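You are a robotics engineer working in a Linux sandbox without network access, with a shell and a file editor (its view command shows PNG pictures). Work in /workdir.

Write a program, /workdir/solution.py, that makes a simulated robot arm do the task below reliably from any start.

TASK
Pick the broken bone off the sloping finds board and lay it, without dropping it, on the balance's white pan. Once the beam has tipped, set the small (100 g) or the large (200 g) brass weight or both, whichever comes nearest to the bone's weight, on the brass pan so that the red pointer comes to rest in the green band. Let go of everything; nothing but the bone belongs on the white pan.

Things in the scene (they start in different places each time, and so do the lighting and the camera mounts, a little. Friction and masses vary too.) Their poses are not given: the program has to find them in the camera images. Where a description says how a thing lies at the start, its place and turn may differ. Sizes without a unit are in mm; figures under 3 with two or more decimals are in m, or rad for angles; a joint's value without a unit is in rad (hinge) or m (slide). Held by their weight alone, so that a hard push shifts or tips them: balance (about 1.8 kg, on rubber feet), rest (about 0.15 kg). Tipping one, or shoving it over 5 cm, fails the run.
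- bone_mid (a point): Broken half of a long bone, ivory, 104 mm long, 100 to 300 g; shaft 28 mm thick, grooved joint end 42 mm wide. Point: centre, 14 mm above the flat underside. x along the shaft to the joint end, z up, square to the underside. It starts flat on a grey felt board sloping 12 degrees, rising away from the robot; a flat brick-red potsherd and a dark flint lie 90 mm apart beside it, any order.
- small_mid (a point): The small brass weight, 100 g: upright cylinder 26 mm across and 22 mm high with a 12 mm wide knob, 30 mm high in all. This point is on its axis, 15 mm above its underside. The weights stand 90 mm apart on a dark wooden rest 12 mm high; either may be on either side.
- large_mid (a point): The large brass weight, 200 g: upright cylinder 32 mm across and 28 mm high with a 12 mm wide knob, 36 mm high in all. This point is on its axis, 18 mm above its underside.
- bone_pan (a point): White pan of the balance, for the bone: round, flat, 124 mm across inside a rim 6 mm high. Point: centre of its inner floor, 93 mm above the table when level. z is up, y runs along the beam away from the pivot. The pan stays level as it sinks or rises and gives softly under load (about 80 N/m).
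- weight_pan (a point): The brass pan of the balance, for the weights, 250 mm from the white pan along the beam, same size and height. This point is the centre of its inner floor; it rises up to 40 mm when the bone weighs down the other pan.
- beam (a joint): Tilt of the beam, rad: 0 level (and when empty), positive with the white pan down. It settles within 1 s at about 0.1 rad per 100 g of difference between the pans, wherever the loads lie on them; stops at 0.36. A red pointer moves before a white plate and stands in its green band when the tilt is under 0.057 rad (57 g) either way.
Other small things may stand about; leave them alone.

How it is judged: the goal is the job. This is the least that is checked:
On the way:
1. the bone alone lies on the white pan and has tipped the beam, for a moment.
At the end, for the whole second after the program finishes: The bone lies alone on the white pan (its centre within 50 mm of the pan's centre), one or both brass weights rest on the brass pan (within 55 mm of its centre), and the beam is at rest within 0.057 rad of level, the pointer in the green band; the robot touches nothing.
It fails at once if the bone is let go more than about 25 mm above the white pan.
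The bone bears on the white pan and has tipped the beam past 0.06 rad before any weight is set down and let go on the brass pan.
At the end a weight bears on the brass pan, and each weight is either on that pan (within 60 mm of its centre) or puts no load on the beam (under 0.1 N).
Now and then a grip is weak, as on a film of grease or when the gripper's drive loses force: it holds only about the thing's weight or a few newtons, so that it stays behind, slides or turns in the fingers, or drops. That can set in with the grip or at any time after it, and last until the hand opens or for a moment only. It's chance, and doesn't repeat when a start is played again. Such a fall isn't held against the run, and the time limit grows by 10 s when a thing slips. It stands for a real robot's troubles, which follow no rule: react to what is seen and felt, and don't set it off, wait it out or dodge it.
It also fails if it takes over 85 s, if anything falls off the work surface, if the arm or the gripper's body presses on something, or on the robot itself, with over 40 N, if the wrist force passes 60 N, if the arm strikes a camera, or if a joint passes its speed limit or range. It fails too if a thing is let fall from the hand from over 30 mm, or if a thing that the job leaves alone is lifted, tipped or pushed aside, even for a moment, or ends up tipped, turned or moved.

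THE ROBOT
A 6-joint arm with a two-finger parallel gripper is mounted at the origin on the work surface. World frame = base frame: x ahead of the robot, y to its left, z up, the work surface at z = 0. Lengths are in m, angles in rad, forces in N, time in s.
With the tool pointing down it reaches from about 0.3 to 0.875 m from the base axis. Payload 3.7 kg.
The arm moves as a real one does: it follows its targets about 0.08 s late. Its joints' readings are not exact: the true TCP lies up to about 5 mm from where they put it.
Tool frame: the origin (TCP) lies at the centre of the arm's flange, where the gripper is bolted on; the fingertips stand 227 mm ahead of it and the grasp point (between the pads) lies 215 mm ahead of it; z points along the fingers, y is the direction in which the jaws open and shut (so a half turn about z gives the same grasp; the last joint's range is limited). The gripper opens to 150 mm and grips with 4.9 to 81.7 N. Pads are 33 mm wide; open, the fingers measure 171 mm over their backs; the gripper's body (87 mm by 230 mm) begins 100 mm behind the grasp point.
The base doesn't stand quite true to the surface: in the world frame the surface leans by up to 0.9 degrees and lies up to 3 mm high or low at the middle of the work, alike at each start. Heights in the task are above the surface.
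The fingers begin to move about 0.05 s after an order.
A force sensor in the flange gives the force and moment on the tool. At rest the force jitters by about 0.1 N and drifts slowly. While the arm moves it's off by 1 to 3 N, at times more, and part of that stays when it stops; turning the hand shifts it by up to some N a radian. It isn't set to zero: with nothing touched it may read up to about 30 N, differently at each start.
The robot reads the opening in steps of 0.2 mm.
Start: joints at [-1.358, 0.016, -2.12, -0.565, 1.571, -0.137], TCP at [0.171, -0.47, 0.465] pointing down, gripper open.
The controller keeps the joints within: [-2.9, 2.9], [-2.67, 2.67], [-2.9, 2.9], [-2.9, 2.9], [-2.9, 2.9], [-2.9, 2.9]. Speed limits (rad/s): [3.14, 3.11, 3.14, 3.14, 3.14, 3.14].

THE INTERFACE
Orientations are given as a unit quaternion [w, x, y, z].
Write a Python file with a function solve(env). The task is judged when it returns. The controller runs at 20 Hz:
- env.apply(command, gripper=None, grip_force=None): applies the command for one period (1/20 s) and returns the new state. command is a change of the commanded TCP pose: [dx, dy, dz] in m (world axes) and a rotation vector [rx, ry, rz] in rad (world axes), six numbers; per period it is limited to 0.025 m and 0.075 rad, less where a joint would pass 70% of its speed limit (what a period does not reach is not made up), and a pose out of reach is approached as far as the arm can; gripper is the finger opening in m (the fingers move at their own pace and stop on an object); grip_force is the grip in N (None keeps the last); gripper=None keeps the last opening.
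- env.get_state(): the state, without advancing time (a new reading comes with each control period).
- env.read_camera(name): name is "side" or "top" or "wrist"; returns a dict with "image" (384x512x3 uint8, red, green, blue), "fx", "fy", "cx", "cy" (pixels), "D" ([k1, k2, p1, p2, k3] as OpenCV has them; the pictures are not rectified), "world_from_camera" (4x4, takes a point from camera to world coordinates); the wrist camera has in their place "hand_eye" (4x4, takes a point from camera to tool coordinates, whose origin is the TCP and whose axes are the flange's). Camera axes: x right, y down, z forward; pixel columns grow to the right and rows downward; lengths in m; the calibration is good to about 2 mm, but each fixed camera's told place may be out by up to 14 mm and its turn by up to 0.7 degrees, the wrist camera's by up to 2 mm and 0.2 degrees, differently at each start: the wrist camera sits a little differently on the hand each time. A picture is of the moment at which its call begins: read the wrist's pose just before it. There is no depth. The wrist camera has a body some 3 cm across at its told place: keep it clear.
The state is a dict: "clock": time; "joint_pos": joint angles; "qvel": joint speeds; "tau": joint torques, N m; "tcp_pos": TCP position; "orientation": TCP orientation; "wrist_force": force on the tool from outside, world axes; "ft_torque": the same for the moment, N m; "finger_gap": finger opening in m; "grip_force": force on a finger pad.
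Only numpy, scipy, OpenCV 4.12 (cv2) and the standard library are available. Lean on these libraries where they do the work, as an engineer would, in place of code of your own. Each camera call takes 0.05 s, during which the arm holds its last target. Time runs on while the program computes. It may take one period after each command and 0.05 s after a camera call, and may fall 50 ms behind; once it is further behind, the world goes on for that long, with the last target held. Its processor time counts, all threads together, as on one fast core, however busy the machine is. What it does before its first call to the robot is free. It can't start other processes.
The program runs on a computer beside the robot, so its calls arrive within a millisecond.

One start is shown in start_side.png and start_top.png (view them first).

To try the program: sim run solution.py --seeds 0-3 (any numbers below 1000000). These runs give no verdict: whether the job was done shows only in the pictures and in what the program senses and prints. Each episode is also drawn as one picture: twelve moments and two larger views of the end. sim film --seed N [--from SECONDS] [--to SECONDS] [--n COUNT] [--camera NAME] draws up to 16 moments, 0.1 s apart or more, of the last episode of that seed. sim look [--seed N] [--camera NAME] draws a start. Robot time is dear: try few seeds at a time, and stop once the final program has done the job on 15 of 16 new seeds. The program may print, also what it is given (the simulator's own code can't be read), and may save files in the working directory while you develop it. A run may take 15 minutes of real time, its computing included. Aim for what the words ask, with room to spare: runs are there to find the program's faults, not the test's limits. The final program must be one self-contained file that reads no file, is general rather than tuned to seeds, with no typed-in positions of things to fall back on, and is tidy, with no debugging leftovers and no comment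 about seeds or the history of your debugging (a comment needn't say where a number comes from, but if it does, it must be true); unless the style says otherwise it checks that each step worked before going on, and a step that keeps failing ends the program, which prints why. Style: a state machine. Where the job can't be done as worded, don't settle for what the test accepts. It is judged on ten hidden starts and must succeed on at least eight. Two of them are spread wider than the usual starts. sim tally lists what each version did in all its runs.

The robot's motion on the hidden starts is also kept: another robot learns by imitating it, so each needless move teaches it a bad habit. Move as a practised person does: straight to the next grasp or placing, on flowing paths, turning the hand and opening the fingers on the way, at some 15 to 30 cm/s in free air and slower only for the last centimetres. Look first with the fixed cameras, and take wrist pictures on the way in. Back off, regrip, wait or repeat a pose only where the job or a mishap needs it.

View /workdir/start_side.png

View /workdir/start_top.png

```bash
cd /workdir; ls -la; sim --help; sim run --help; sim look --help; sim film --help; nproc; python3 -c "import cv2,scipy,numpy;print(cv2.__version__,scipy.__version__,numpy.__version__)"
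```

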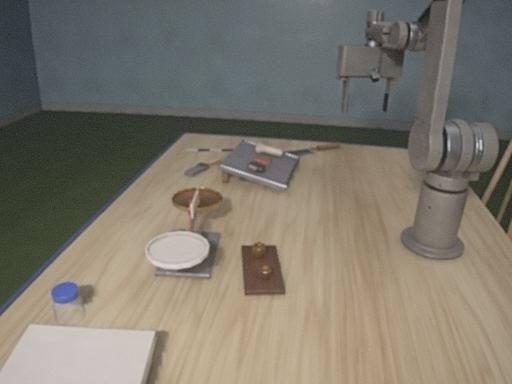

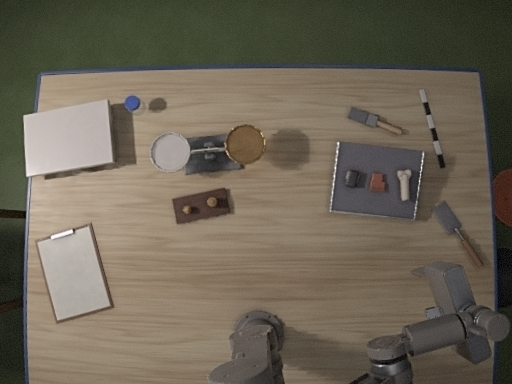

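```text
total 520
drwxr-xr-x  3 agent agent   4096 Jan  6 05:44 .
drwxr-xr-x 23 root  root    4096 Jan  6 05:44 ..
drwxr-xr-x  2 agent agent   4096 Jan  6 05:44 pics
-rw-r--r--  1 agent agent 255735 Jan  1  1970 start_side.png
-rw-r--r--  1 agent agent 261649 Jan  1  1970 start_top.png
usage: sim [-h] {run,look,film,tally} ...

positional arguments:
  {run,look,film,tally}

options:
  -h, --help            show this help message and exit
usage: sim run [-h] [--seeds SEEDS] [--film] program

positional arguments:
  program

options:
  -h, --help     show this help message and exit
  --seeds SEEDS
  --film
usage: sim look [-h] [--seed SEED] [--camera CAMERA]

options:
  -h, --help       show this help message and exit
  --seed SEED
  --camera CAMERA
usage: sim film [-h] [--seed SEED] [--from START] [--to STOP] [--n N]
                [--camera CAMERA]

options:
  -h, --help       show this help message and exit
  --seed SEED
  --from START
  --to STOP
  --n N
  --camera CAMERA
4
4.12.0 1.16.1 2.3.5
```

```bash
cd /workdir; for s in 1 2 3; do sim look --seed $s; done; ls -la pics; sim look --seed 1 --camera wrist; sim tally
```

```text
picture: /workdir/pics/look_1.png
picture: /workdir/pics/look_2.png
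picture: /workdir/pics/look_3.png
total 788
drwxr-xr-x 2 agent agent   4096 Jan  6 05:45 .
drwxr-xr-x 3 agent agent   4096 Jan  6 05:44 ..
-rw-r--r-- 1 agent agent 262369 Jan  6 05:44 look_1.png
-rw-r--r-- 1 agent agent 258368 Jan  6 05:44 look_2.png
-rw-r--r-- 1 agent agent 267829 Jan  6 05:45 look_3.png
picture: /workdir/pics/look_4.png
no runs yet
```

```bash
cd /workdir; mkdir -p data; cat > cap.py <<'E'
import pickle, os, numpy as np
def solve(env):
    s=env.get_state()
    d={'state':s}
    for n in ('top','side','wrist'):
        d[n]=env.read_camera(n)
    k=len([f for f in os.listdir('/workdir/data') if f.startswith('start')])
    tag='%d'%(abs(hash(d['top']['image'].tobytes()[:30000]))%10**6)
    pickle.dump(d,open('/workdir/data/start_%02d_%s.pkl'%(k,tag),'wb'))
    np.set_printoptions(precision=4,suppress=True)
    print(k,tag)
    if k==0:
        print(s)
        for n in ('top','side','wrist'): print(n,{a:b for a,b in d[n].items() if a!='image'})
        print([a for a in dir(env) if not a.startswith('_')])
E
sim run cap.py --seeds 0-0; ls data pics
```

View /workdir/pics/look_4.png

```text
seed 0: ran (1.45 s)
  peaks (forces smoothed over 0.04 s; joint_speed as a share of its limit): {'wrist_N': 0.02, 'joint_speed': 0.0}
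  printed:
    0 979461
    {'clock': 0.0, 'joint_pos': array([-1.3578,  0.0162, -2.1196, -0.5643,  1.5708, -0.1368]), 'qvel': array([ 0.0011, -0.0026, -0.0022,  0.0003, -0.0014,  0.0001]), 'tau': array([  0.1509, -21.1254,  18.2397,  -4.7927,  -0.0055,   0.011 ]), 'tcp_pos': array([ 0.1714, -0.4697,  0.4652]), 'orientation': array([-0.0003,  0.8194, -0.5733, -0.0003]), 'wrist_force': array([ 2.5016,  4.1634, -6.9325]), 'ft_torque': array([ 0.1394, -0.0205,  0.0395]), 'grip_force': 0.0, 'finger_gap': 0.149919}
    top {'fx': 362.9540654882225, 'fy': 362.9540654882225, 'cx': 257.72320532502846, 'cy': 183.2092533968341, 'D': array([-0.1195,  0.    ,  0.    ,  0.    ,  0.    ]), 'world_from_camera': array([[-0.013 , -0.9936,  0.1125,  0.3879],
           [-0.9999,  0.0119, -0.0104,  0.0022],
           [ 0.009 , -0.1127, -0.9936,  1.2338],
           [ 0.    ,  0.    ,  0.    ,  1.    ]])}
    side {'fx': 418.6840742447098, 'fy': 418.6840742447098, 'cx': 251.83573799366343, 'cy': 194.83910725336978, 'D': array([-0.1338,  0.    ,  0.    ,  0.    ,  0.    ]), 'world_from_camera': array([[-0.9882, -0.0862,  0.1265,  0.3697],
           [-0.1505,  0.3955, -0.906 ,  1.0325],
           [ 0.028 , -0.9144, -0.4038,  0.549 ],
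           [ 0.    ,  0.    ,  0.    ,  1.    ]])}
    wrist {'fx': 341.51611711548964, 'fy': 341.51611711548964, 'cx': 254.68677882558492, 'cy': 196.50081154760343, 'D': array([-0.0213,  0.    ,  0.    ,  0.    ,  0.    ]), 'hand_eye': array([[-0.0006, -0.9773, -0.212 ,  0.0693],
           [ 1.    , -0.0006, -0.0004,  0.0218],
           [ 0.0003, -0.212 ,  0.9773,  0.0195],
           [ 0.    ,  0.    ,  0.    ,  1.    ]])}
    ['MotionError', 'apply', 'get_state', 'read_camera']
1 run
data:
start_00_979461.pkl

pics:
look_1.png
look_2.png
look_3.png
look_4.png
```

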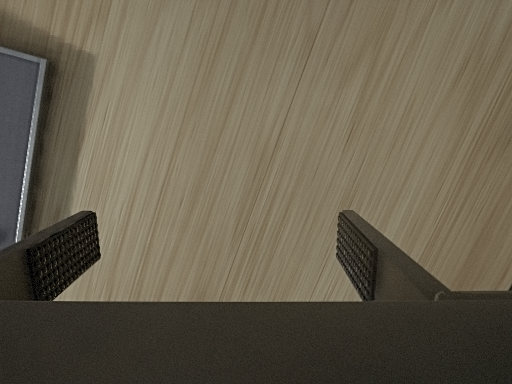

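```bash
cd /workdir; sim run cap.py --seeds 1-15 | grep -v peaks | tr '\n' ' '; ls data; cat > mont.py <<'E'
import pickle,glob,cv2,numpy as np
fs=sorted(glob.glob('data/start_*'))
for cam in ('top','side'):
  for j in range(0,len(fs),8):
    ims=[pickle.load(open(f,'rb'))[cam]['image'][:,:,::-1].copy() for f in fs[j:j+8]]
    for i,im in enumerate(ims): cv2.putText(im,str(i+j),(5,20),0,.7,(0,255,255),2)
    while len(ims)<9: ims.append(ims[0]*0)
    cv2.imwrite('pics/m_%s%d.png'%(cam,j//8),np.vstack([np.hstack(ims[k:k+3]) for k in (0,3,6)]))
E
python3 mont.py
```

```text
seed 1: ran (1.45 s)   printed:     3 660308 seed 2: ran (1.45 s)   printed:     2 684359 seed 3: ran (1.45 s)   printed:     1 837031 seed 4: ran (1.45 s)   printed:     4 158356 seed 5: ran (1.45 s)   printed:     6 737709 seed 6: ran (1.45 s)   printed:     7 266157 seed 7: ran (1.45 s)   printed:     5 668548 seed 8: ran (1.45 s)   printed:     8 446294 seed 9: ran (1.45 s)   printed:     10 903325 seed 10: ran (1.45 s)   printed:     9 916617 seed 11: ran (1.45 s)   printed:     11 940108 seed 12: ran (1.45 s)   printed:     12 445199 seed 13: ran (1.45 s)   printed:     13 136935 seed 14: ran (1.45 s)   printed:     14 198038 seed 15: ran (1.45 s)   printed:     15 795718 15 run start_00_979461.pkl
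start_01_837031.pkl
start_02_684359.pkl
start_03_660308.pkl
start_04_158356.pkl
start_05_668548.pkl
start_06_737709.pkl
start_07_266157.pkl
start_08_446294.pkl
start_09_916617.pkl
start_10_903325.pkl
start_11_940108.pkl
start_12_445199.pkl
start_13_136935.pkl
start_14_198038.pkl
start_15_795718.pkl
```

```bash
cd /workdir/data; mv start_03_660308.pkl s1; mv start_02_684359.pkl s2; mv start_01_837031.pkl s3; mv start_04* s4; mv start_06* s5; mv start_07* s6; mv start_05* s7; mv start_08* s8; mv start_10* s9; mv start_09* s10; for i in 11 12 13 14 15; do mv start_$i* s$i; done; mv start_00* s0; for i in $(seq 0 15); do mv s$i start_$(printf %02d $i).pkl; done; cd ..; python3 mont.py
```

View /workdir/pics/m_top0.png

View /workdir/pics/m_top1.png

View /workdir/pics/m_side0.png

View /workdir/pics/m_side1.png

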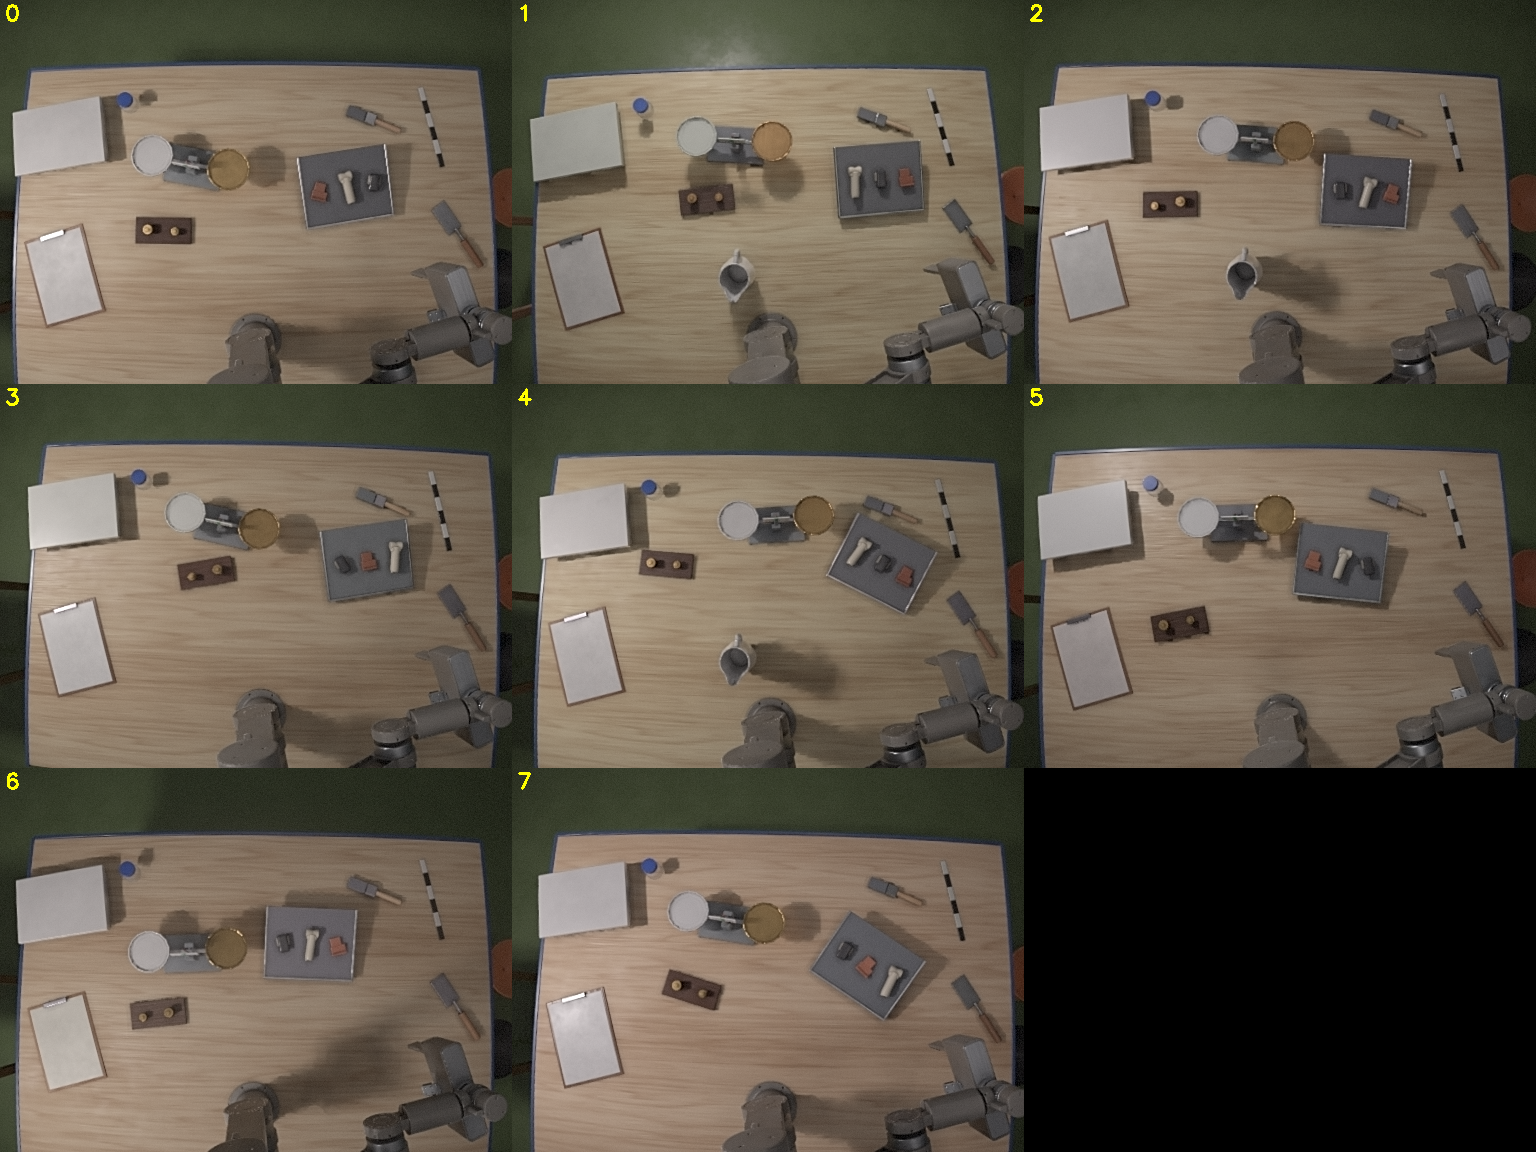

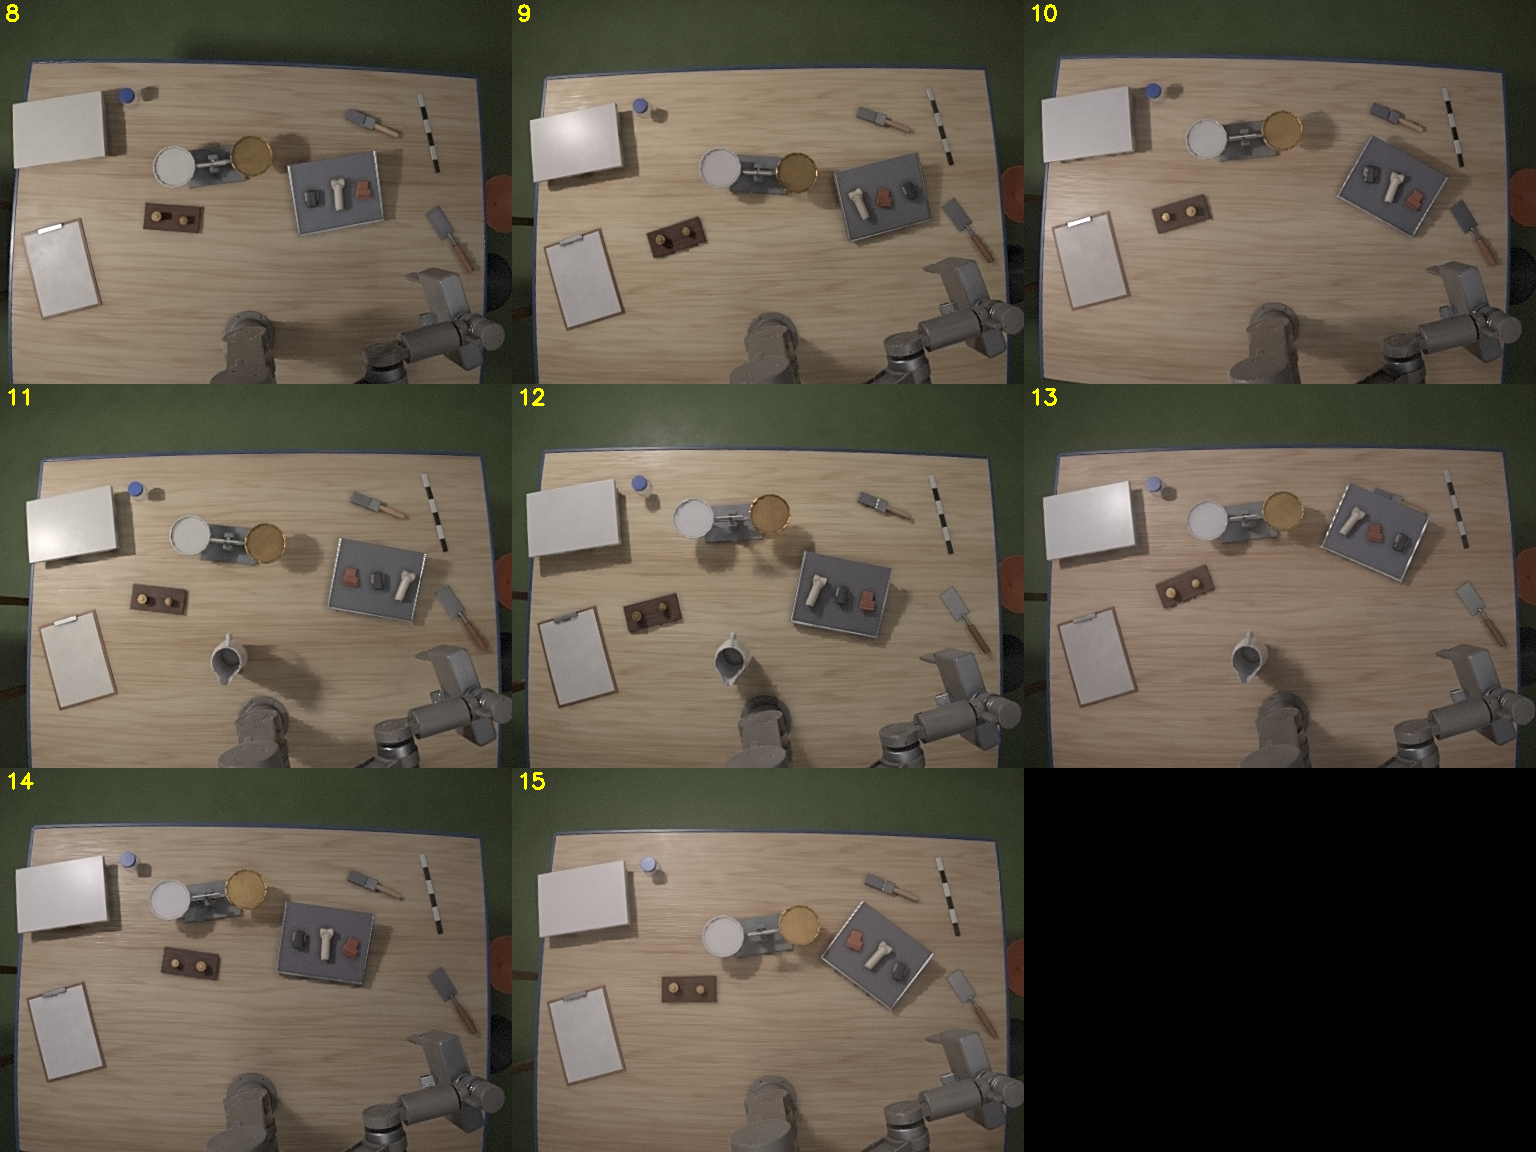

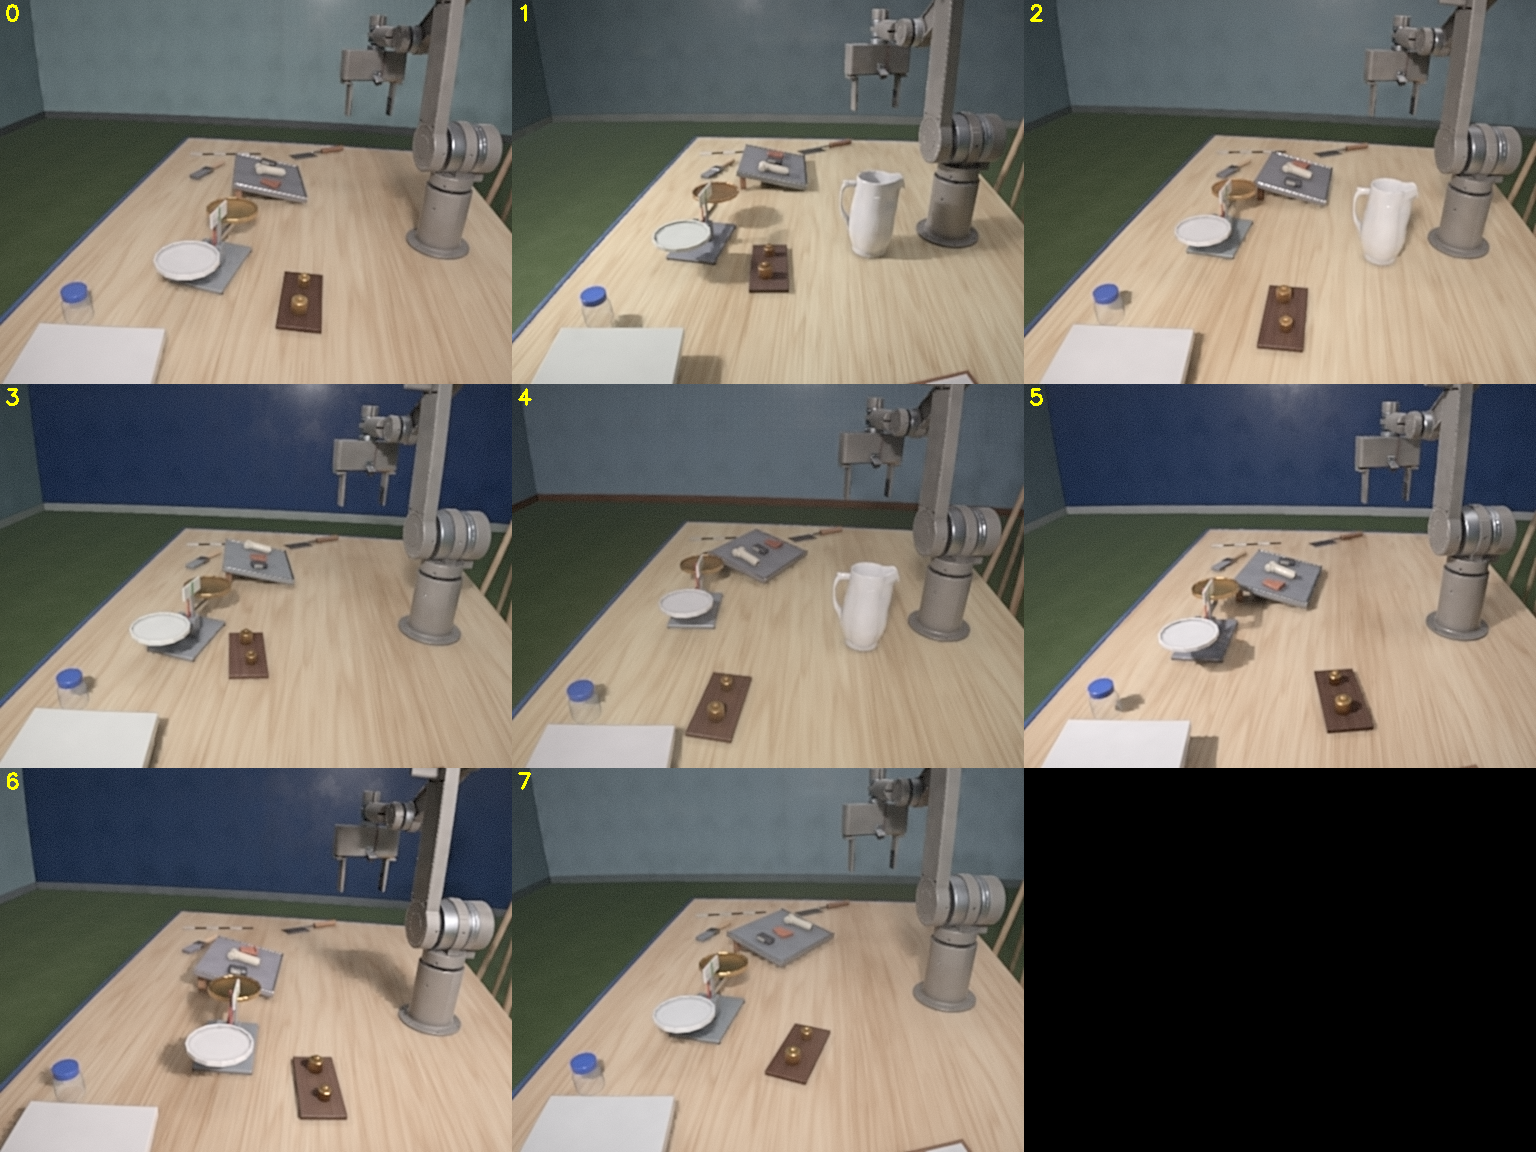

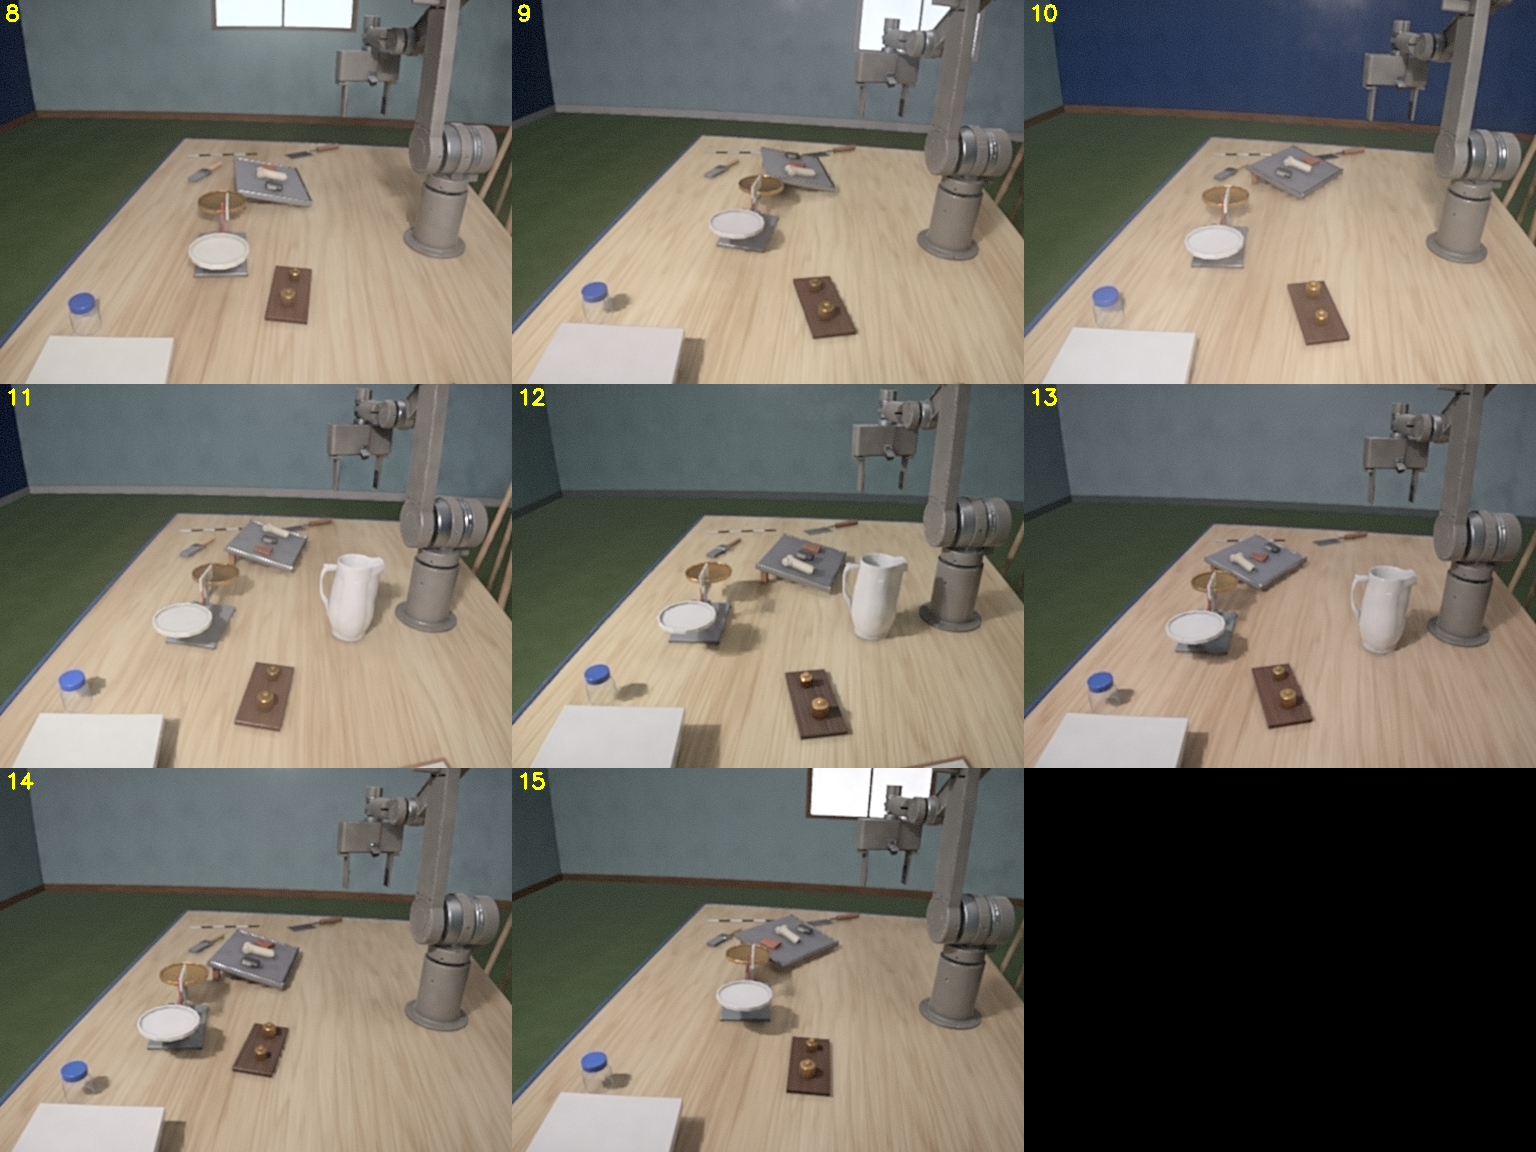

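```bash
cd /workdir; cat > z.py <<'E'
import pickle,glob,cv2,numpy as np
def L(i): return pickle.load(open('data/start_%02d.pkl'%i,'rb'))
a=[cv2.resize(L(i)['top']['image'][100:260,120:430,::-1],None,fx=4,fy=4,interpolation=cv2.INTER_CUBIC) for i in (0,15)]
cv2.imwrite('pics/z1.png',np.vstack(a))
a=[cv2.resize(L(i)['side']['image'][140:340,130:340,::-1],None,fx=4,fy=4,interpolation=cv2.INTER_CUBIC) for i in (0,7)]
cv2.imwrite('pics/z2.png',np.hstack(a))
E
python3 z.py
```

View /workdir/pics/z1.png

View /workdir/pics/z2.png

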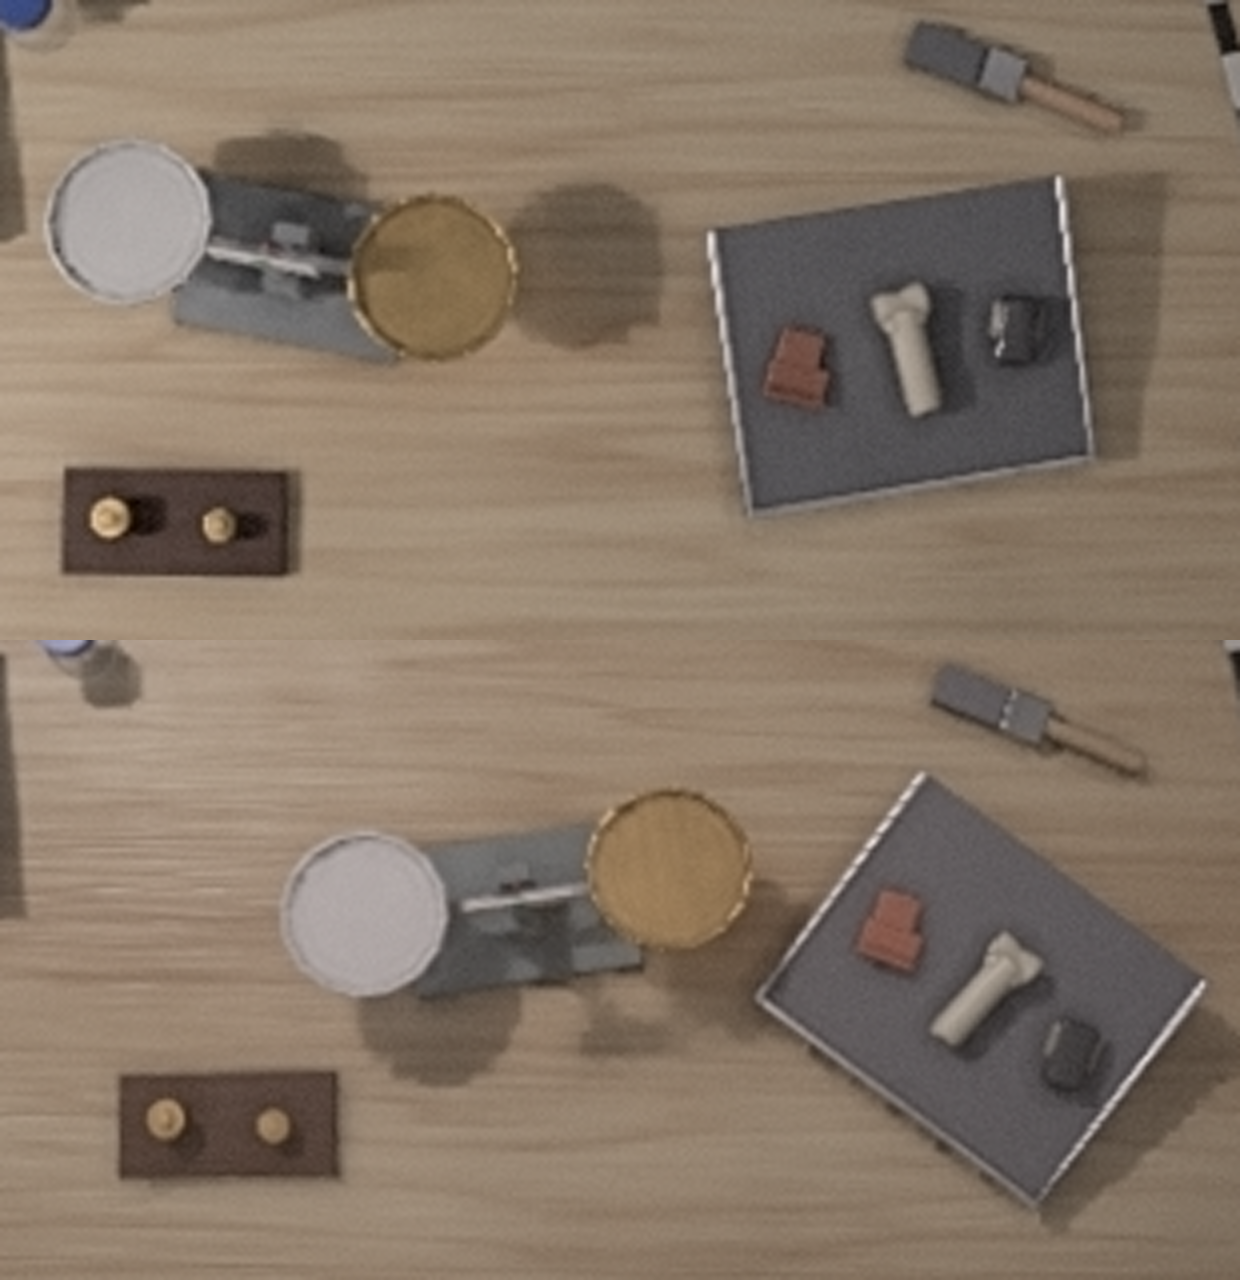

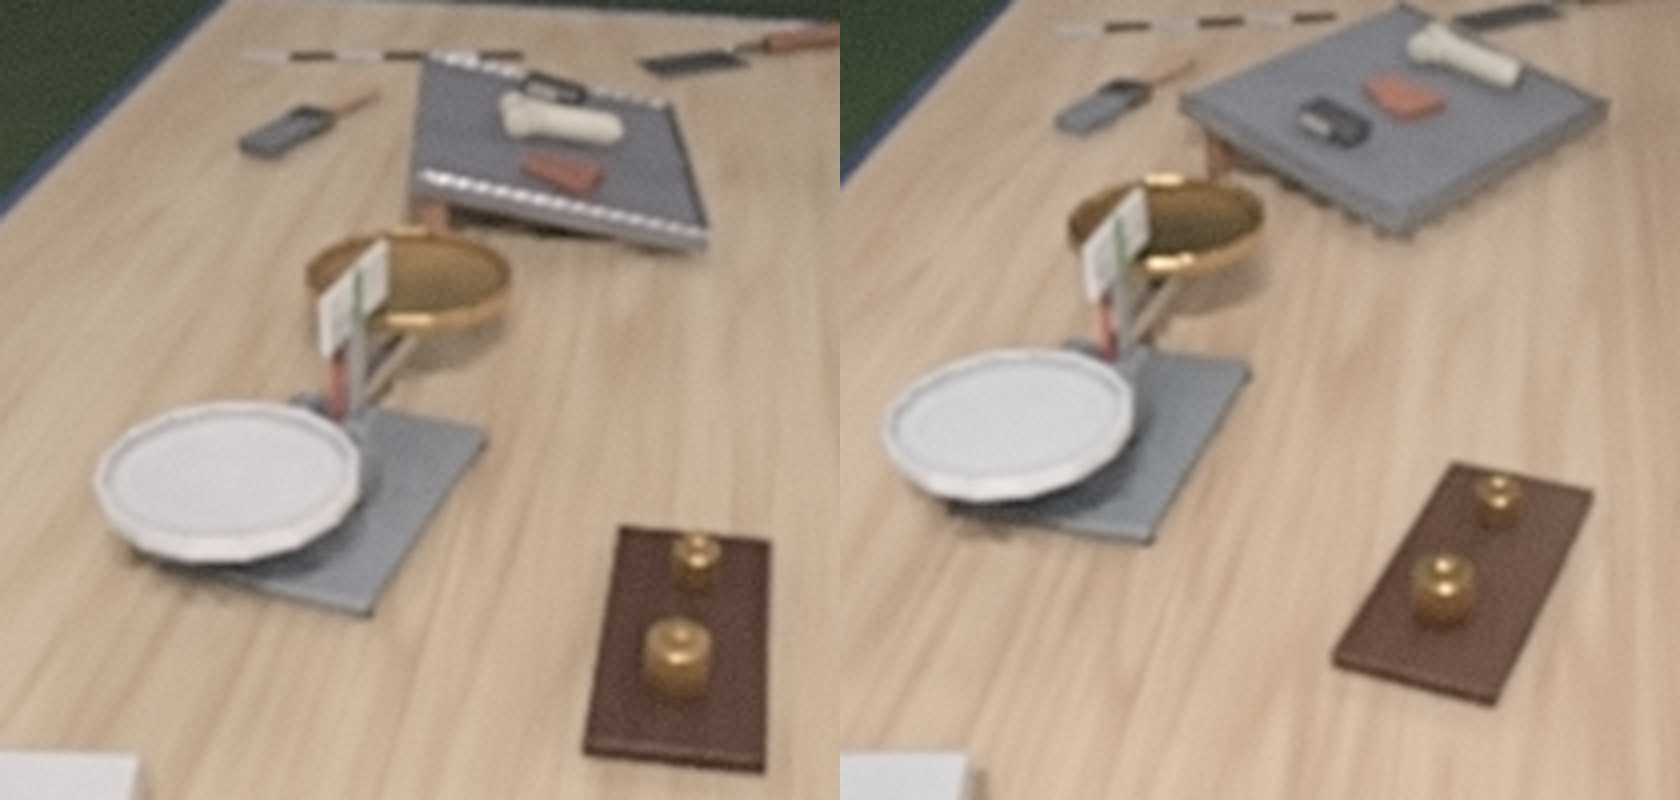

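```bash
cd /workdir; cat > z.py <<'E'
import pickle,glob,cv2,numpy as np
def L(i): return pickle.load(open('data/start_%02d.pkl'%i,'rb'))
def K(c): return np.array([[c['fx'],0,c['cx']],[0,c['fy'],c['cy']],[0,0,1]])
def ray(c,uv):
    n=cv2.undistortPoints(np.array([[uv]],float),K(c),c['D'])[0,0]; T=c['world_from_camera']
    d=T[:3,:3]@np.r_[n,1]; return T[:3,3],d/np.linalg.norm(d)
def tri(d,a,b):
    A=0;B=0
    for o,v in (ray(d['top'],a),ray(d['side'],b)):
        M=np.eye(3)-np.outer(v,v);A=A+M;B=B+M@o
    return np.linalg.solve(A,B).round(3)
d=L(0)
t=lambda x,y:(120+x/4-.4,100+y/4-.4); s=lambda x,y:(130+x/4-.4,140+y/4-.4)
print('white',tri(d,t(130,222),s(228,476)))
print('brass',tri(d,t(433,278),s(408,275)))
print('plate',tri(d,t(212,243),s(320,292)),tri(d,t(320,265),s(387,240)))
print('bone',tri(d,t(908,348),s(562,118)))
print('board',tri(d,t(710,232),s(415,178)),tri(d,t(750,515),s(705,230)),tri(d,t(1093,457),s(670,103)),tri(d,t(1060,177),s(425,55)))
print('w',tri(d,t(110,517),s(678,655)),tri(d,t(218,525),s(696,555)))
d=L(1); print('jug',tri(d,(225,272),(365,176)))
for i in range(16):
    d=L(i); print(d['top']['world_from_camera'][:3,3].round(3),d['side']['world_from_camera'][:3,3].round(3),d['wrist']['hand_eye'][:3,3].round(4),round(d['wrist']['fx']),d['state']['wrist_force'].round(1))
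E
python3 z.py
```

```text
white [0.607 0.331 0.082]
brass [0.559 0.085 0.084]
plate [0.577 0.248 0.15 ] [0.558 0.166 0.146]
bone [ 0.501 -0.303  0.056]
board [ 0.598 -0.142  0.057] [ 0.37  -0.173  0.02 ] [ 0.412 -0.471  0.017] [ 0.645 -0.44   0.057]
w [0.369 0.361 0.024] [0.363 0.27  0.022]
jug [0.231 0.113 0.204]
[0.388 0.002 1.234] [0.37  1.033 0.549] [0.0693 0.0218 0.0195] 342 [ 2.5  4.2 -6.9]
[0.361 0.016 1.249] [0.37  1.046 0.564] [0.0693 0.0218 0.0195] 342 [ 0.4 -4.4 -1.8]
[0.379 0.029 1.263] [0.368 1.055 0.587] [0.0693 0.0218 0.0195] 342 [-0.2 -1.3 -6.1]
[0.391 0.013 1.262] [0.349 1.064 0.553] [0.0693 0.0218 0.0195] 342 [2.1 0.3 0.8]
[0.363 0.002 1.249] [0.385 1.016 0.579] [0.0693 0.0218 0.0195] 342 [-5.6 -0.7 -1.5]
[0.375 0.025 1.238] [0.348 1.042 0.574] [0.0693 0.0218 0.0195] 342 [ 0.7 -4.8 -1. ]
[3.980e-01 1.000e-03 1.247e+00] [0.367 1.041 0.568] [0.0693 0.0218 0.0195] 342 [-1.9  5.7  0.6]
[0.355 0.002 1.235] [0.349 1.033 0.574] [0.0693 0.0218 0.0195] 342 [ 1.2 -4.   0.4]
[0.397 0.018 1.251] [0.382 1.03  0.593] [0.0693 0.0218 0.0195] 342 [-0.2 -0.2  3.8]
[0.38  0.017 1.257] [0.381 1.052 0.569] [0.0693 0.0218 0.0195] 342 [-2.1 -1.4 -2.7]
[ 4.02e-01 -1.00e-03  1.26e+00] [0.386 1.059 0.593] [0.0693 0.0218 0.0195] 342 [1.7 7.5 4.4]
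[0.367 0.005 1.262] [0.38 1.03 0.6 ] [0.0693 0.0218 0.0195] 342 [-3.4  2.3 -2.8]
[0.38  0.021 1.242] [0.35  1.056 0.588] [0.0693 0.0218 0.0195] 342 [ 2.4  5.5 -1.4]
[0.399 0.013 1.262] [0.356 1.039 0.587] [0.0693 0.0218 0.0195] 342 [-1.6  9.5  2.6]
[0.395 0.02  1.25 ] [0.36  1.03  0.568] [0.0693 0.0218 0.0195] 342 [ 2.8  1.9 -0.9]
[0.377 0.016 1.26 ] [0.364 1.049 0.581] [0.0693 0.0218 0.0195] 342 [-0.6 -0.9  1.5]
```

```bash
cd /workdir; cat >> z.py <<'E'
d=L(0)
print('box',tri(d,(105,161),(164,330)),tri(d,(100,98),(40,325)), 'bottle',tri(d,(125,100),(74,292)))
def pl(c,uv,z):
    o,v=ray(c,uv); return (o+v*(z-o[2])/v[2]).round(3)
print('rest4',pl(L(4)['top'],(139,179),.04),'rest5',pl(L(5)['top'],(167,236),.04),'rest1',pl(L(1)['top'],(207,198),.04),'handle',pl(L(1)['top'],(226,250),.17))
E
python3 z.py | tail -2
```

```text
box [0.597 0.504 0.044] [0.824 0.536 0.037] bottle [0.808 0.441 0.045]
rest4 [0.527 0.418 0.04 ] rest5 [0.338 0.294 0.04 ] rest1 [0.463 0.185 0.04 ] handle [0.298 0.111 0.17 ]
```

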